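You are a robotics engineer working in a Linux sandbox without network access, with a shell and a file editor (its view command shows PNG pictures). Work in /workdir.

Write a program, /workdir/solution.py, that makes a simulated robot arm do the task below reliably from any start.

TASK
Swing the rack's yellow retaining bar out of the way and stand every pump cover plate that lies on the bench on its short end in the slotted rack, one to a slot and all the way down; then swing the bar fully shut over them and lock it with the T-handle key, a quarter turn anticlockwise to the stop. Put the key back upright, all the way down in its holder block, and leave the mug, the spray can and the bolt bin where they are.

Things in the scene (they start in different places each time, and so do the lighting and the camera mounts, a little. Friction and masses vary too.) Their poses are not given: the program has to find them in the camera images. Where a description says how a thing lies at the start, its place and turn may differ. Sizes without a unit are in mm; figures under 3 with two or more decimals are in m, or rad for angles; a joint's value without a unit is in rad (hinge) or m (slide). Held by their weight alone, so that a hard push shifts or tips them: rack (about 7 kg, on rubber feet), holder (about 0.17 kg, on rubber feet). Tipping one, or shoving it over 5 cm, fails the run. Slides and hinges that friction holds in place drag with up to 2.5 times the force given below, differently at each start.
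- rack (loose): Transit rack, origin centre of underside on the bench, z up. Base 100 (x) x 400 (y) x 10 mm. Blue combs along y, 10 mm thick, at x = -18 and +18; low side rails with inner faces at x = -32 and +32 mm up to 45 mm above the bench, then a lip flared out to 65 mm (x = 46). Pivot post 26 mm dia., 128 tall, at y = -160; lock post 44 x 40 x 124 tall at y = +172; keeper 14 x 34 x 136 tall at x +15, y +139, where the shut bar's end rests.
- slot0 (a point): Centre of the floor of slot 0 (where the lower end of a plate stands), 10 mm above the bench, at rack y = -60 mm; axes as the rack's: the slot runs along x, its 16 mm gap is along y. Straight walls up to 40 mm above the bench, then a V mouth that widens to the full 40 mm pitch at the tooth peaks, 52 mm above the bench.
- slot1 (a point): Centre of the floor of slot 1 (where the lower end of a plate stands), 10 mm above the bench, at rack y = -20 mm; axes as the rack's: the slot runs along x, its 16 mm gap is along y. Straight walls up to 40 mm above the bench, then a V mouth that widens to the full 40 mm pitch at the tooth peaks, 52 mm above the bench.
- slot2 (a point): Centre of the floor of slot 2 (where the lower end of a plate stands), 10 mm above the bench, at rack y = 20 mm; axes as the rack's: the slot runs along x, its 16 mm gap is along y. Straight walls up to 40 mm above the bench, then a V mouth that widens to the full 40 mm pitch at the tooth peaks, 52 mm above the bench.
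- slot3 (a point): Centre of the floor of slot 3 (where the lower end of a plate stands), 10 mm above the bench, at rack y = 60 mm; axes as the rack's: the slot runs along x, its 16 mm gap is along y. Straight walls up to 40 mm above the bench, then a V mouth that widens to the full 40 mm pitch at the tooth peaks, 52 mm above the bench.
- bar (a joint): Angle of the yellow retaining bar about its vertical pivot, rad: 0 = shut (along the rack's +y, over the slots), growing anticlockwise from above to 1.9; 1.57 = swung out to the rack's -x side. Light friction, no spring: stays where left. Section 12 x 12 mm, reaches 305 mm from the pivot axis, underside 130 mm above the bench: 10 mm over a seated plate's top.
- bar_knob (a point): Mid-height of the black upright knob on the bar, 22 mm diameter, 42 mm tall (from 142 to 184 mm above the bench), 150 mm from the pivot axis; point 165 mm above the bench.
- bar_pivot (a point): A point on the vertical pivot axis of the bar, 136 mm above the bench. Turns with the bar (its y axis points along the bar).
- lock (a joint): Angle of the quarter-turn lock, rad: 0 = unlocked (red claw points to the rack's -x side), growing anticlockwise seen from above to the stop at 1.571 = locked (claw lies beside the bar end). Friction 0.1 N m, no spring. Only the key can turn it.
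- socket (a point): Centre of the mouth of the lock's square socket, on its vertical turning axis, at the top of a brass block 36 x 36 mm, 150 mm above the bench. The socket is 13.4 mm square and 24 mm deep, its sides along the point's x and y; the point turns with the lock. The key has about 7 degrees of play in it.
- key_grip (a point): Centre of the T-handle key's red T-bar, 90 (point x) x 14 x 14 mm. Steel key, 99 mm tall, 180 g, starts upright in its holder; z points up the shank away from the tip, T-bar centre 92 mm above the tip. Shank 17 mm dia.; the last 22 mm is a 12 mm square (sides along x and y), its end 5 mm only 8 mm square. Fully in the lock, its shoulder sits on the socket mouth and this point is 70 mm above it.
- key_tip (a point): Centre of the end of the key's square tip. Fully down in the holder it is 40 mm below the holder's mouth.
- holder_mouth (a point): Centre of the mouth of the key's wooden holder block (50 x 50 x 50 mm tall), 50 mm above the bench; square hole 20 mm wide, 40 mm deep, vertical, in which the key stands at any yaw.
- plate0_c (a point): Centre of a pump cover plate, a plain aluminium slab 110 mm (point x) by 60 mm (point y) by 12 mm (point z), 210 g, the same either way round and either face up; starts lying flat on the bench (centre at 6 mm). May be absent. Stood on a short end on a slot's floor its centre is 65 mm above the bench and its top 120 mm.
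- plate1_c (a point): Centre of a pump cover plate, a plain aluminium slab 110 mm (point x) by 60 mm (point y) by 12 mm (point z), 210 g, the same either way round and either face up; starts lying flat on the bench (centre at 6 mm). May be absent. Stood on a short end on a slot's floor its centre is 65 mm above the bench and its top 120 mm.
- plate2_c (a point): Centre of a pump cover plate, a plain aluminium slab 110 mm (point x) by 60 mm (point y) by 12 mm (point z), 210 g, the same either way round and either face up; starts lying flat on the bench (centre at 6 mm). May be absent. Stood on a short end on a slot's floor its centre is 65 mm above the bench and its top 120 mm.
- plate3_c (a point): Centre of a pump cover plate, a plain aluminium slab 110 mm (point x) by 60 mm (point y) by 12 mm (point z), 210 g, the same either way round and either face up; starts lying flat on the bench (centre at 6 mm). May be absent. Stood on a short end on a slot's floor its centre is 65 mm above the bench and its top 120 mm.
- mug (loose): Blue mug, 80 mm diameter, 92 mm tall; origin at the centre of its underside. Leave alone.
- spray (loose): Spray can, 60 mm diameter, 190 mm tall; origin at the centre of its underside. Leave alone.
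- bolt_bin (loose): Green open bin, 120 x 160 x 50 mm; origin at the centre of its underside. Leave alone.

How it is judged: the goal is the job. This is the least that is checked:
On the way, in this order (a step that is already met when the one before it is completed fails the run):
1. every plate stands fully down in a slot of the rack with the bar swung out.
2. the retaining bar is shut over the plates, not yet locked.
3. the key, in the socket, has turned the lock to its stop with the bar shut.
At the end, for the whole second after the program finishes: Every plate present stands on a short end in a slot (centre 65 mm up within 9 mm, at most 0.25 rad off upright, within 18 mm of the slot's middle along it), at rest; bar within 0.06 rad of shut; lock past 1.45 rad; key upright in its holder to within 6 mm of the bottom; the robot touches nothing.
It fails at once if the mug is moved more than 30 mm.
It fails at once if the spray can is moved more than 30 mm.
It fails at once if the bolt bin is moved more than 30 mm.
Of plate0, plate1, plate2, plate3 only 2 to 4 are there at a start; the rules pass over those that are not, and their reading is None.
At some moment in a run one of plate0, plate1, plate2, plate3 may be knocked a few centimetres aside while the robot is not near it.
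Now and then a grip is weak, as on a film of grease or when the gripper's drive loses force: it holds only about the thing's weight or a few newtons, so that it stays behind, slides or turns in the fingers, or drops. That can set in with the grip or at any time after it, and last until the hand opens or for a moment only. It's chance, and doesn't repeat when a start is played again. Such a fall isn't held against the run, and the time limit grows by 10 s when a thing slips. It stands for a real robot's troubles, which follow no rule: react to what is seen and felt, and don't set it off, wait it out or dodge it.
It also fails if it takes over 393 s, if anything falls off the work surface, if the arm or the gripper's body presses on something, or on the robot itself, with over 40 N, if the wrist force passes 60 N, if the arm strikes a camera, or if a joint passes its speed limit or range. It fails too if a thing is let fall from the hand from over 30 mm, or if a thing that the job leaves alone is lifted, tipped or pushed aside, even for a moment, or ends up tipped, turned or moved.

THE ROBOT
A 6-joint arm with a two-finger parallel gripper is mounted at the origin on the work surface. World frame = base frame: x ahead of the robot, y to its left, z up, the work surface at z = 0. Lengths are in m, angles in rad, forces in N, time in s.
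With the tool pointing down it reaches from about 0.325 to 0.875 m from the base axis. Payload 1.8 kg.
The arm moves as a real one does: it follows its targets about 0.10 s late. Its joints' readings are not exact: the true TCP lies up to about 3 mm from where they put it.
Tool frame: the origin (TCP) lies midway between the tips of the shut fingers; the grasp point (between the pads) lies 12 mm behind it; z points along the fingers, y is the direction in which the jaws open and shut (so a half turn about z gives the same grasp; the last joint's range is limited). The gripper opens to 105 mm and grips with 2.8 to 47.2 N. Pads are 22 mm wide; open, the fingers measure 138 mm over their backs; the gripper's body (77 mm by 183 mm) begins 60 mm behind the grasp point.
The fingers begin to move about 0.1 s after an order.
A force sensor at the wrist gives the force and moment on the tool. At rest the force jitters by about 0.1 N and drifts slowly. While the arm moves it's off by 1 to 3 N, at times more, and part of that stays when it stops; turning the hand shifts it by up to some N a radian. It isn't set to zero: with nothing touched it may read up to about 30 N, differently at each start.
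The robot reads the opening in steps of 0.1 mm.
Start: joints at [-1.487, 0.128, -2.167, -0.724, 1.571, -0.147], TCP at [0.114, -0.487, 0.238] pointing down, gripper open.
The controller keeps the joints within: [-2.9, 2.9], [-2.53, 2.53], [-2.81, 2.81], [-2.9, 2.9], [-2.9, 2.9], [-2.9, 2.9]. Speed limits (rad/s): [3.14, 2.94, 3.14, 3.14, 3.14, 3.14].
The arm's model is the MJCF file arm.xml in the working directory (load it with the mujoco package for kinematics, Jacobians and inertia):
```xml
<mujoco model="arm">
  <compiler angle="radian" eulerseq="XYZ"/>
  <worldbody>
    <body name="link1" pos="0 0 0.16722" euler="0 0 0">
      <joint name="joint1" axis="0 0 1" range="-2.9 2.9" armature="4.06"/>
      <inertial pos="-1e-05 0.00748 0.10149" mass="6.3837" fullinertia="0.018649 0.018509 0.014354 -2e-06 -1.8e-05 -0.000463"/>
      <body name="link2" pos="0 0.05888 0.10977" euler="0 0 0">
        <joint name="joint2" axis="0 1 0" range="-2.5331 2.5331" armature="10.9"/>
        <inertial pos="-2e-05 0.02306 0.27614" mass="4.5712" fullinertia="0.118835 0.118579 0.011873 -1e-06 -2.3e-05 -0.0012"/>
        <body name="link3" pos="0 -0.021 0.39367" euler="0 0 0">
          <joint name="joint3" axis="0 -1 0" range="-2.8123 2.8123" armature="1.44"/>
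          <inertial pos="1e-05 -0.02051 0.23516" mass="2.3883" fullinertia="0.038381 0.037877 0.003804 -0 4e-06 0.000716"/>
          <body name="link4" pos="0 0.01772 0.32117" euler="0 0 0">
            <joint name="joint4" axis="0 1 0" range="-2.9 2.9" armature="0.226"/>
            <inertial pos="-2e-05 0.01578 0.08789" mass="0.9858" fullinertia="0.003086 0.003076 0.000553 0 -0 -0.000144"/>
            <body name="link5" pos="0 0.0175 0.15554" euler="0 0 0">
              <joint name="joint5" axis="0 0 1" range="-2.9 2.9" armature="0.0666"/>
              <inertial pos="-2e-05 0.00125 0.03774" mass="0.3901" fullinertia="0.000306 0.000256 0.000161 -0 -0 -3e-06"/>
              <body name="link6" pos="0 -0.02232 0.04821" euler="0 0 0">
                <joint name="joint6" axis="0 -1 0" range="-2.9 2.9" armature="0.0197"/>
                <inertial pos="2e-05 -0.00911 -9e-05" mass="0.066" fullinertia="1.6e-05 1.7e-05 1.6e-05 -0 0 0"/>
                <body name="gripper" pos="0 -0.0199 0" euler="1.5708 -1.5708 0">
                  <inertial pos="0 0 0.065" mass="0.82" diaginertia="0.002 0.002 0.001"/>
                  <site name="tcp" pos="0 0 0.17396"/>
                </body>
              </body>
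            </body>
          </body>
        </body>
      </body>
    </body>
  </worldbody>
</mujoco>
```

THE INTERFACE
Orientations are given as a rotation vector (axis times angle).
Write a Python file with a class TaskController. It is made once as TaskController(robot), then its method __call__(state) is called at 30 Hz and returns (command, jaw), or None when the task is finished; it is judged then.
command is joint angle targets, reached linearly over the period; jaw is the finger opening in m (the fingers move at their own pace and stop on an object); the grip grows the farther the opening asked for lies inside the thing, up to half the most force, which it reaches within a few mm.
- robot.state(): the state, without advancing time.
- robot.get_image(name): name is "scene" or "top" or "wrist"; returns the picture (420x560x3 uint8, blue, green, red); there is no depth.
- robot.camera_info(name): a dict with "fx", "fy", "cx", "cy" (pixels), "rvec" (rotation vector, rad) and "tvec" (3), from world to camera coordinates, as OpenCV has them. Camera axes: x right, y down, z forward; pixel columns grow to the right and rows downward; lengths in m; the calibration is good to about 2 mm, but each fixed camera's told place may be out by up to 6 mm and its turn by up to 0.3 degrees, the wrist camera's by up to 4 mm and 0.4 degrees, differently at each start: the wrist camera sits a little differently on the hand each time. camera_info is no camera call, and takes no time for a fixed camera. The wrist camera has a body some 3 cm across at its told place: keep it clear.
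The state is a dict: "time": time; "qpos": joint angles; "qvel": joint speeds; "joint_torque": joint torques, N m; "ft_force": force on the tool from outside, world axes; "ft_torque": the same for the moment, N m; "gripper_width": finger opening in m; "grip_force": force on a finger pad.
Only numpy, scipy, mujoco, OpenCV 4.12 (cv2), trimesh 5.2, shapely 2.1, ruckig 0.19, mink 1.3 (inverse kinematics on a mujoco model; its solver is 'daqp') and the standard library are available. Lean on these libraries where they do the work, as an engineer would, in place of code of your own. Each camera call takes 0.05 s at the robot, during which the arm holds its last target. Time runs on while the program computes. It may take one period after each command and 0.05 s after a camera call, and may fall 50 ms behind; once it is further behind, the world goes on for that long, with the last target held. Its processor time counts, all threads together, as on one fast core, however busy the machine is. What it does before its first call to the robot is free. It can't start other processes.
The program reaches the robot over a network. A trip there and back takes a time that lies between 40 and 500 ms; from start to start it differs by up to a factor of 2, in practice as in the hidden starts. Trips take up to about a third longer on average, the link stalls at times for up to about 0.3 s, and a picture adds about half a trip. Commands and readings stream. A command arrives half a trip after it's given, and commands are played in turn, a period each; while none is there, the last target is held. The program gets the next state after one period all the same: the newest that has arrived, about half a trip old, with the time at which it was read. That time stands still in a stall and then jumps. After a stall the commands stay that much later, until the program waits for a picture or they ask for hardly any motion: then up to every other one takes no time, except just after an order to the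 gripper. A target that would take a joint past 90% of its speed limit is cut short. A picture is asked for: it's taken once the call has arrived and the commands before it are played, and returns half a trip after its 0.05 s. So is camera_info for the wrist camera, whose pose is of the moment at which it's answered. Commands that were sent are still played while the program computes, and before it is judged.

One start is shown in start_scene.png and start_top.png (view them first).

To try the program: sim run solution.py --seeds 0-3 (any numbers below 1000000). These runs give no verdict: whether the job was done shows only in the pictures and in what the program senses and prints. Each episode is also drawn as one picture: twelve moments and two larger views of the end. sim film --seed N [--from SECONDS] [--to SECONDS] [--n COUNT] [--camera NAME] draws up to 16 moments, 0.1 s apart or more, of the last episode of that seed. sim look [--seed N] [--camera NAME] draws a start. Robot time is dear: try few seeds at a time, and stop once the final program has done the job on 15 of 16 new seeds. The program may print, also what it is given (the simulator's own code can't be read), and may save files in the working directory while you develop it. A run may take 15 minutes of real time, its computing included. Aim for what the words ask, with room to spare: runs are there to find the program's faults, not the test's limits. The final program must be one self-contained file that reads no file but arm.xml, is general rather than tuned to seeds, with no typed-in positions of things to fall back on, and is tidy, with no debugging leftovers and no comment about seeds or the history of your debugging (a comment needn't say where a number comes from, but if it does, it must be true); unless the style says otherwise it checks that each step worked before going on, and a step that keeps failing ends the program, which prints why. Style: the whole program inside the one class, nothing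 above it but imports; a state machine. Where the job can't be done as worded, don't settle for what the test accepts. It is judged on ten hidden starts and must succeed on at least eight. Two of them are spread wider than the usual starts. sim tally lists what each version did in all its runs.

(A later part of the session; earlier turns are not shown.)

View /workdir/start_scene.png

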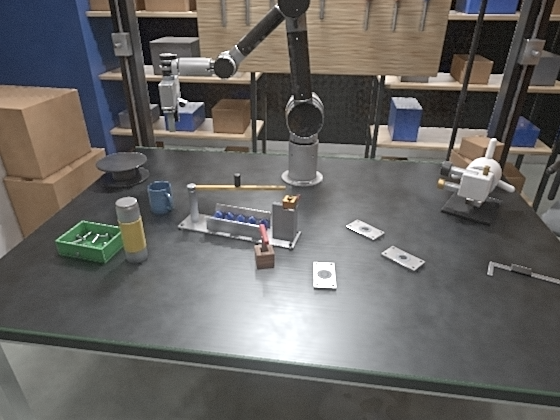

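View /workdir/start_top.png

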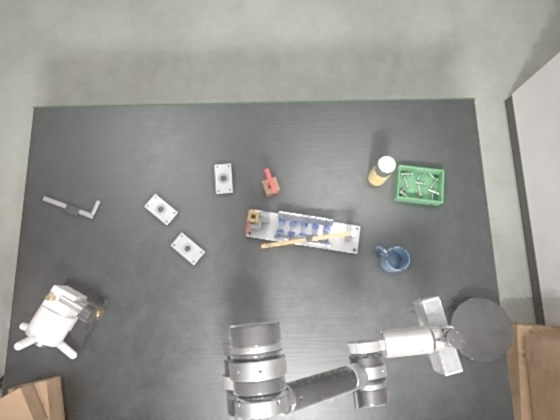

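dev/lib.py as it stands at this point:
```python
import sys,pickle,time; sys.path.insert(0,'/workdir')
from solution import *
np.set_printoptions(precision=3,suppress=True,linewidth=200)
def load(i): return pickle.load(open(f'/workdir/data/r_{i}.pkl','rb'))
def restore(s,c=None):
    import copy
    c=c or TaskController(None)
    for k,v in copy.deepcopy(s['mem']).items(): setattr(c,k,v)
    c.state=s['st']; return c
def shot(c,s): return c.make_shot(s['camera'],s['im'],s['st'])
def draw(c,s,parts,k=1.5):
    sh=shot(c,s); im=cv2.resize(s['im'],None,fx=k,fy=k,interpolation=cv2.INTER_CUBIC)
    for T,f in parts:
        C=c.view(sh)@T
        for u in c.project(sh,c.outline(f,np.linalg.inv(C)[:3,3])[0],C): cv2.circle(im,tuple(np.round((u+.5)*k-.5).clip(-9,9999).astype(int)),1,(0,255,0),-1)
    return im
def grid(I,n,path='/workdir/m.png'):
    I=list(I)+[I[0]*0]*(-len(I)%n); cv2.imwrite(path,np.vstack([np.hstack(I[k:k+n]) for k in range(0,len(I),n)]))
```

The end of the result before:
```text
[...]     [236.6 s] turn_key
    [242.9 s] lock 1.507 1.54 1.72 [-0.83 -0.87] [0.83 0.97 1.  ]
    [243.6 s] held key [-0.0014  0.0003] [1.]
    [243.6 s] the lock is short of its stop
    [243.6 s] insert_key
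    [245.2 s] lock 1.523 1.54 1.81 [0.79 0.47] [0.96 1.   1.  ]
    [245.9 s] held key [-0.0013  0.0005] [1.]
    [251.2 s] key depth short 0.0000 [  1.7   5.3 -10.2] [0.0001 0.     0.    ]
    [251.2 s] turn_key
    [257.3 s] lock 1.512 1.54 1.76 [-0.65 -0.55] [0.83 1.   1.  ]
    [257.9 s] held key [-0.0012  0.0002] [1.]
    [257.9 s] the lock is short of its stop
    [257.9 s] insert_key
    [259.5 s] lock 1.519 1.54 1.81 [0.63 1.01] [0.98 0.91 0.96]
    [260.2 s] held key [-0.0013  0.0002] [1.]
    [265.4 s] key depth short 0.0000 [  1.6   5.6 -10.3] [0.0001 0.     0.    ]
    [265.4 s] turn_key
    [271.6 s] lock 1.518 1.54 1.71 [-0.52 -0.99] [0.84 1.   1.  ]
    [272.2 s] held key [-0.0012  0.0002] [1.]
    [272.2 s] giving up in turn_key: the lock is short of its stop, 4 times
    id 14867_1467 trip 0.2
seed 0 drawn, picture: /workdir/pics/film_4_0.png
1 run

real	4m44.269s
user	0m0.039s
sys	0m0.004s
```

```bash
cd /workdir; cat > dev/t8.py <<'E'
from lib import *
S,L=load('14867_1467'); c=restore(S[-1])
for i,(st,q,j,ph) in enumerate(L):
    t=st['time']
    if (ph=='turn_key' and t<226 and i%4==0) or (ph=='pick_key' and 189<t<200 and i%6==0): print(ph,round(t,2),c.fk(q)[2,3].round(4),c.fk(st['qpos'])[2,3].round(4),q[5].round(3),st['qpos'][5].round(3),st['ft_force'].round(1),st['ft_torque'].round(2),round(st['gripper_width'],4),round(st['grip_force'],1))
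t=np.array([l[0]['time'] for l in L]); f=np.array([np.linalg.norm(l[0]['ft_force']-[2,5,-10]) for l in L])
print([(L[i][3],round(t[i],1),round(f[i])) for i in range(1,len(L)-1) if f[i]>8 and f[i]==f[max(0,i-30):i+30].max()])
I=[]
for s in S:
    t=s['st']['time']
    if s['camera']=='wrist' and (45<t<55 or 150<t<166 or 183<t<188 or 208<t<228):
        c=restore(s); I.append(draw(c,s,[(c.socket(),c.CLAW_FACE)],1))
grid(I,3)
E
python dev/t8.py
```

View /workdir/m.png

```text
pick_key 189.03 0.0942 0.1113 -0.153 -0.153 [  1.6   4.9 -10. ] [ 0.08 -0.06 -0.01] 0.04 0.0
pick_key 189.26 0.0866 0.0997 -0.153 -0.153 [ 1.5  5.5 -9.8] [ 0.1  -0.04 -0.02] 0.04 0.0
pick_key 189.45 0.0864 0.0899 -0.153 -0.153 [  1.6   5.1 -10. ] [ 0.1  -0.06 -0.01] 0.04 0.0
pick_key 189.84 0.0864 0.0855 -0.153 -0.153 [ 1.6  5.5 -9.7] [ 0.12 -0.06 -0.01] 0.04 0.0
pick_key 190.04 0.0864 0.0855 -0.153 -0.153 [ 1.6  5.5 -9.7] [ 0.11 -0.05 -0.  ] 0.0393 0.0
pick_key 190.25 0.0864 0.0855 -0.153 -0.153 [ 1.7  5.1 -9.4] [ 0.02 -0.06 -0.01] 0.0161 23.6
pick_key 190.66 0.0864 0.0855 -0.153 -0.153 [ 1.7  5.1 -9.5] [ 0.03 -0.06 -0.01] 0.0161 23.6
pick_key 190.83 0.0864 0.0855 -0.153 -0.153 [ 1.8  5.  -9.5] [ 0.04 -0.06 -0.  ] 0.0161 23.6
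pick_key 191.03 0.0864 0.0855 -0.153 -0.153 [ 1.7  5.2 -9.6] [ 0.11 -0.06  0.  ] 0.0322 0.0
pick_key 191.25 0.0894 0.0855 -0.153 -0.153 [ 1.7  5.4 -9.6] [ 0.11 -0.06 -0.02] 0.0399 0.0
pick_key 191.45 0.1135 0.0855 -0.153 -0.153 [ 1.7  5.3 -9.6] [ 0.12 -0.07 -0.  ] 0.04 0.0
pick_key 191.64 0.1587 0.093 -0.153 -0.153 [  2.    5.5 -10.2] [ 0.11 -0.04  0.  ] 0.04 0.0
pick_key 191.83 0.1989 0.1208 -0.153 -0.153 [  2.1   4.3 -10. ] [ 0.09 -0.04 -0.01] 0.04 0.0
pick_key 192.05 0.2144 0.1739 -0.153 -0.153 [ 2.2  5.  -9.6] [ 0.1  -0.05 -0.  ] 0.04 0.0
pick_key 192.26 0.2151 0.2085 -0.152 -0.153 [ 1.2  5.4 -9.4] [ 0.1  -0.03 -0.  ] 0.04 0.0
pick_key 192.45 0.2165 0.2147 -0.127 -0.153 [ 1.5  5.2 -9.8] [ 0.09 -0.04 -0.01] 0.04 0.0
pick_key 192.64 0.218 0.2148 -0.086 -0.143 [ 2.8  4.4 -9.9] [ 0.03 -0.12 -0.01] 0.0685 0.0
pick_key 192.86 0.2182 0.2169 -0.073 -0.106 [ 1.8  5.5 -8.6] [ 0.11 -0.04 -0.01] 0.103 0.0
pick_key 193.05 0.2182 0.2206 -0.073 -0.078 [ 1.   5.7 -9.4] [ 0.13  0.   -0.  ] 0.105 0.0
pick_key 193.24 0.2182 0.2197 -0.073 -0.073 [ 1.6  5.3 -9.6] [ 0.11 -0.04 -0.01] 0.105 0.0
pick_key 193.74 0.2182 0.219 -0.109 -0.073 [ 1.6  5.4 -9.5] [ 0.1  -0.04 -0.  ] 0.105 0.0
pick_key 193.97 0.2182 0.219 -0.217 -0.078 [ 1.3  5.8 -9.7] [ 0.14 -0.04 -0.01] 0.105 0.0
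pick_key 194.18 0.2182 0.2169 -0.283 -0.147 [  0.1   5.6 -10.9] [ 0.17 -0.03 -0.02] 0.105 0.0
pick_key 194.38 0.2182 0.2174 -0.286 -0.248 [  2.8   4.5 -10. ] [-0.01 -0.06 -0.01] 0.105 0.0
pick_key 194.42 0.2182 0.2173 -0.286 -0.262 [ 2.2  4.2 -9.3] [ 0.   -0.06 -0.02] 0.105 0.0
pick_key 195.11 0.2162 0.2182 -0.282 -0.286 [ 1.5  5.2 -9.8] [ 0.08 -0.04  0.  ] 0.105 0.0
pick_key 195.29 0.2002 0.2182 -0.254 -0.286 [ 1.4  5.3 -9.6] [ 0.11 -0.05 -0.01] 0.1019 0.0
pick_key 195.52 0.175 0.2107 -0.211 -0.274 [ 1.5  4.5 -9.1] [ 0.04 -0.02 -0.  ] 0.0623 0.0
pick_key 195.7 0.1504 0.1902 -0.171 -0.239 [ 1.7  4.6 -8.3] [ 0.09 -0.05 -0.02] 0.0409 0.0
pick_key 195.88 0.1371 0.1651 -0.15 -0.2 [ 1.9  5.  -9.1] [ 0.11 -0.04 -0.  ] 0.04 0.0
pick_key 196.12 0.1359 0.1383 -0.148 -0.16 [  2.2   6.2 -10.2] [ 0.16 -0.08 -0.01] 0.04 0.0
pick_key 196.31 0.1284 0.1347 -0.148 -0.149 [ 1.7  5.6 -9.7] [ 0.12 -0.05 -0.  ] 0.04 0.0
pick_key 196.52 0.1185 0.136 -0.148 -0.148 [ 1.7  5.5 -9.3] [ 0.1  -0.04 -0.01] 0.04 0.0
pick_key 196.72 0.1086 0.1275 -0.148 -0.148 [ 2.   5.4 -9.8] [ 0.11 -0.04 -0.01] 0.04 0.0
pick_key 196.92 0.0987 0.1161 -0.148 -0.148 [  1.7   5.  -10.3] [ 0.1  -0.06  0.01] 0.04 0.0
pick_key 197.08 0.089 0.107 -0.148 -0.148 [ 1.4  5.2 -9.4] [ 0.1  -0.05 -0.  ] 0.04 0.0
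pick_key 197.31 0.0861 0.0955 -0.148 -0.148 [ 1.3  5.4 -9.4] [ 0.1  -0.05 -0.01] 0.04 0.0
pick_key 197.52 0.0861 0.086 -0.148 -0.148 [  1.7   5.2 -10.1] [ 0.11 -0.06 -0.01] 0.04 0.0
pick_key 197.89 0.0861 0.0851 -0.148 -0.148 [ 1.6  5.2 -9.5] [ 0.11 -0.05 -0.  ] 0.04 0.0
pick_key 198.08 0.0861 0.0851 -0.148 -0.148 [ 1.6  5.2 -9.6] [ 0.11 -0.05 -0.01] 0.0238 0.0
pick_key 198.28 0.0861 0.0851 -0.148 -0.148 [ 1.6  5.6 -9.5] [ 0.17 -0.04 -0.  ] 0.0161 23.6
pick_key 198.71 0.0861 0.0851 -0.148 -0.148 [ 1.6  5.5 -9.4] [ 0.18 -0.05  0.  ] 0.0161 23.6
pick_key 198.91 0.0861 0.0851 -0.148 -0.148 [ 1.6  5.2 -9.5] [ 0.11 -0.04 -0.  ] 0.0225 0.0
pick_key 199.11 0.0863 0.0851 -0.148 -0.148 [ 1.6  5.3 -9.5] [ 0.11 -0.04 -0.  ] 0.0396 0.0
pick_key 199.32 0.0978 0.0851 -0.148 -0.148 [ 1.6  5.2 -9.6] [ 0.11 -0.06 -0.01] 0.04 0.0
pick_key 199.51 0.1346 0.0881 -0.148 -0.148 [ 2.2  5.  -9.7] [ 0.1  -0.07 -0.  ] 0.04 0.0
pick_key 199.68 0.1812 0.1039 -0.148 -0.148 [ 1.3  5.5 -9.7] [ 0.1  -0.06 -0.01] 0.04 0.0
pick_key 199.9 0.2098 0.1489 -0.148 -0.148 [ 1.4  5.3 -8.8] [ 0.1  -0.06 -0.01] 0.04 0.0
turn_key 218.61 0.2048 0.2048 -0.121 -0.11 [  1.7   5.6 -10.6] [ 0.14 -0.02  0.01] 0.016 23.6
turn_key 218.74 0.2048 0.2048 -0.185 -0.11 [  1.7   5.7 -10.8] [ 0.14 -0.02  0.02] 0.016 23.6
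turn_key 218.87 0.2048 0.2048 -0.273 -0.112 [  1.8   5.5 -10.7] [ 0.13 -0.02  0.01] 0.016 23.6
turn_key 219.01 0.2048 0.2048 -0.362 -0.162 [  1.8   5.5 -10.7] [ 0.12 -0.04  0.01] 0.016 23.6
turn_key 219.14 0.2048 0.2048 -0.451 -0.24 [  1.2   6.3 -10.5] [ 0.25 -0.01 -0.01] 0.016 23.6
turn_key 219.28 0.2048 0.2048 -0.54 -0.326 [  1.6   5.7 -10.3] [ 0.21  0.   -0.18] 0.016 23.6
turn_key 219.41 0.2048 0.2048 -0.629 -0.414 [  1.3   5.4 -10.1] [ 0.14  0.01 -0.22] 0.016 23.6
turn_key 219.54 0.2048 0.2048 -0.717 -0.503 [  1.6   5.3 -10.4] [ 0.17 -0.   -0.22] 0.016 23.6
turn_key 219.68 0.2048 0.2048 -0.806 -0.592 [  1.6   5.6 -10.6] [ 0.13 -0.   -0.24] 0.016 23.6
turn_key 219.81 0.2048 0.2048 -0.895 -0.677 [  1.7   4.7 -10. ] [ 0.12 -0.02 -0.24] 0.016 23.6
turn_key 219.94 0.2048 0.2048 -0.984 -0.764 [  1.    5.  -10.3] [ 0.08 -0.03 -0.24] 0.016 23.6
turn_key 220.06 0.2048 0.2048 -1.073 -0.83 [  1.7   4.7 -10.8] [ 0.07 -0.05 -0.24] 0.016 23.6
turn_key 220.2 0.2048 0.2048 -1.162 -0.92 [  1.4   4.4 -10.7] [ 0.04 -0.08 -0.24] 0.016 23.6
turn_key 220.34 0.2048 0.2048 -1.251 -1.014 [  1.9   4.2 -11.1] [ 0.01 -0.11 -0.25] 0.016 23.6
turn_key 220.48 0.2048 0.2048 -1.339 -1.108 [  2.3   4.2 -11.2] [-0.02 -0.15 -0.26] 0.016 23.6
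turn_key 220.61 0.2048 0.2048 -1.428 -1.192 [  2.2   3.5 -11. ] [-0.02 -0.17 -0.25] 0.016 23.6
turn_key 220.72 0.2048 0.2048 -1.517 -1.269 [  2.1   4.1 -11.7] [-0.03 -0.16 -0.26] 0.016 23.6
turn_key 220.82 0.2048 0.2049 -1.581 -1.33 [  1.6   3.6 -12.3] [-0.04 -0.19 -0.25] 0.016 23.6
turn_key 220.98 0.2048 0.2049 -1.592 -1.441 [  2.6   3.8 -12.6] [-0.05 -0.25 -0.27] 0.016 23.6
turn_key 221.15 0.2048 0.2049 -1.592 -1.501 [  2.3   3.1 -12.9] [-0.05 -0.26 -0.24] 0.016 23.6
turn_key 221.51 0.2048 0.2049 -1.593 -1.59 [  2.9   3.  -12.1] [-0.06 -0.29 -0.24] 0.016 23.6
turn_key 221.64 0.2048 0.2049 -1.614 -1.591 [  2.6   3.  -12.1] [-0.06 -0.28 -0.25] 0.016 23.6
turn_key 221.64 0.2048 0.2049 -1.64 -1.591 [  2.6   3.  -12.1] [-0.06 -0.28 -0.25] 0.016 23.6
turn_key 221.91 0.2048 0.2049 -1.666 -1.596 [  2.5   3.1 -12.3] [-0.07 -0.29 -0.23] 0.016 23.6
turn_key 222.05 0.2048 0.2049 -1.692 -1.598 [  2.5   2.9 -11.9] [-0.06 -0.27 -0.23] 0.016 23.6
turn_key 222.18 0.2048 0.2048 -1.718 -1.617 [ 2.1  3.  -7.7] [-0.03 -0.13 -0.25] 0.016 23.6
turn_key 222.3 0.2048 0.2048 -1.744 -1.639 [ 2.3  3.  -7.3] [-0.01 -0.15 -0.25] 0.016 23.6
turn_key 222.43 0.2048 0.2048 -1.77 -1.665 [ 2.4  3.4 -7.5] [-0.01 -0.18 -0.25] 0.016 23.6
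turn_key 222.54 0.2048 0.2048 -1.791 -1.686 [ 2.3  3.5 -7.9] [-0.03 -0.17 -0.24] 0.016 23.6
turn_key 222.7 0.2048 0.2048 -1.792 -1.717 [ 2.2  2.8 -7.7] [-0.03 -0.19 -0.25] 0.016 23.6
turn_key 222.84 0.2048 0.2048 -1.792 -1.744 [ 2.5  3.  -7.3] [-0.03 -0.21 -0.24] 0.016 23.6
turn_key 223.28 0.2048 0.2048 -1.782 -1.792 [ 2.5  3.  -7.8] [-0.02 -0.22 -0.24] 0.016 23.6
turn_key 223.43 0.2048 0.2048 -1.736 -1.792 [ 2.4  2.9 -7.7] [-0.02 -0.21 -0.23] 0.016 23.6
turn_key 223.56 0.2048 0.2048 -1.684 -1.79 [ 2.5  2.8 -7.5] [-0.04 -0.21 -0.22] 0.016 23.6
turn_key 223.69 0.2048 0.2048 -1.638 -1.758 [ 2.3  2.8 -8.5] [ 0.   -0.19 -0.12] 0.016 23.6
turn_key 223.72 0.2048 0.2048 -1.628 -1.749 [ 2.7  2.8 -8.4] [ 0.01 -0.17 -0.11] 0.016 23.6
turn_key 223.96 0.2064 0.2047 -1.628 -1.668 [ 1.8  3.5 -7.8] [ 0.06 -0.12 -0.04] 0.016 23.6
turn_key 224.08 0.2112 0.2047 -1.628 -1.656 [ 1.8  3.8 -8. ] [ 0.07 -0.09 -0.03] 0.016 23.6
turn_key 224.22 0.2162 0.2047 -1.628 -1.634 [ 2.   3.8 -8.5] [ 0.09 -0.1  -0.05] 0.016 23.6
turn_key 224.36 0.2199 0.2047 -1.628 -1.629 [ 2.   3.7 -8.1] [ 0.08 -0.09 -0.04] 0.016 23.6
turn_key 224.49 0.2199 0.2048 -1.628 -1.628 [ 5.3  3.2 -8.6] [-0.03 -0.86 -0.06] 0.016 23.7
turn_key 224.62 0.2236 0.2085 -1.628 -1.628 [  5.4   3.1 -12.2] [-0.1  -1.07 -0.07] 0.016 23.8
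turn_key 224.76 0.2286 0.2167 -1.628 -1.628 [  3.    3.8 -11. ] [ 0.04 -0.46 -0.04] 0.016 23.6
turn_key 224.89 0.2335 0.2198 -1.628 -1.628 [  3.    3.8 -11.8] [ 0.06 -0.4  -0.05] 0.016 23.6
turn_key 225.03 0.2385 0.2243 -1.628 -1.628 [  2.    3.4 -11.7] [ 0.12 -0.16 -0.03] 0.016 23.6
turn_key 225.16 0.2434 0.2305 -1.628 -1.628 [  2.5   3.6 -11.2] [ 0.12 -0.16 -0.04] 0.016 23.6
turn_key 225.29 0.2483 0.2358 -1.628 -1.628 [  2.1   4.1 -11.2] [ 0.12 -0.15 -0.03] 0.016 23.6
turn_key 225.42 0.2498 0.2404 -1.628 -1.628 [  1.8   4.3 -11.6] [ 0.11 -0.15 -0.04] 0.016 23.6
turn_key 225.55 0.2498 0.2453 -1.628 -1.628 [  2.    4.1 -11.3] [ 0.12 -0.15 -0.04] 0.016 23.6
turn_key 225.87 0.25 0.2504 -1.629 -1.628 [  2.2   3.7 -11.6] [ 0.12 -0.15 -0.04] 0.016 23.6
turn_key 225.99 0.2538 0.2504 -1.65 -1.628 [  2.1   3.7 -11.6] [ 0.1  -0.15 -0.04] 0.016 23.6
[('shut_bar', np.float64(180.7), 36), ('turn_key', np.float64(224.4), 10)]
```

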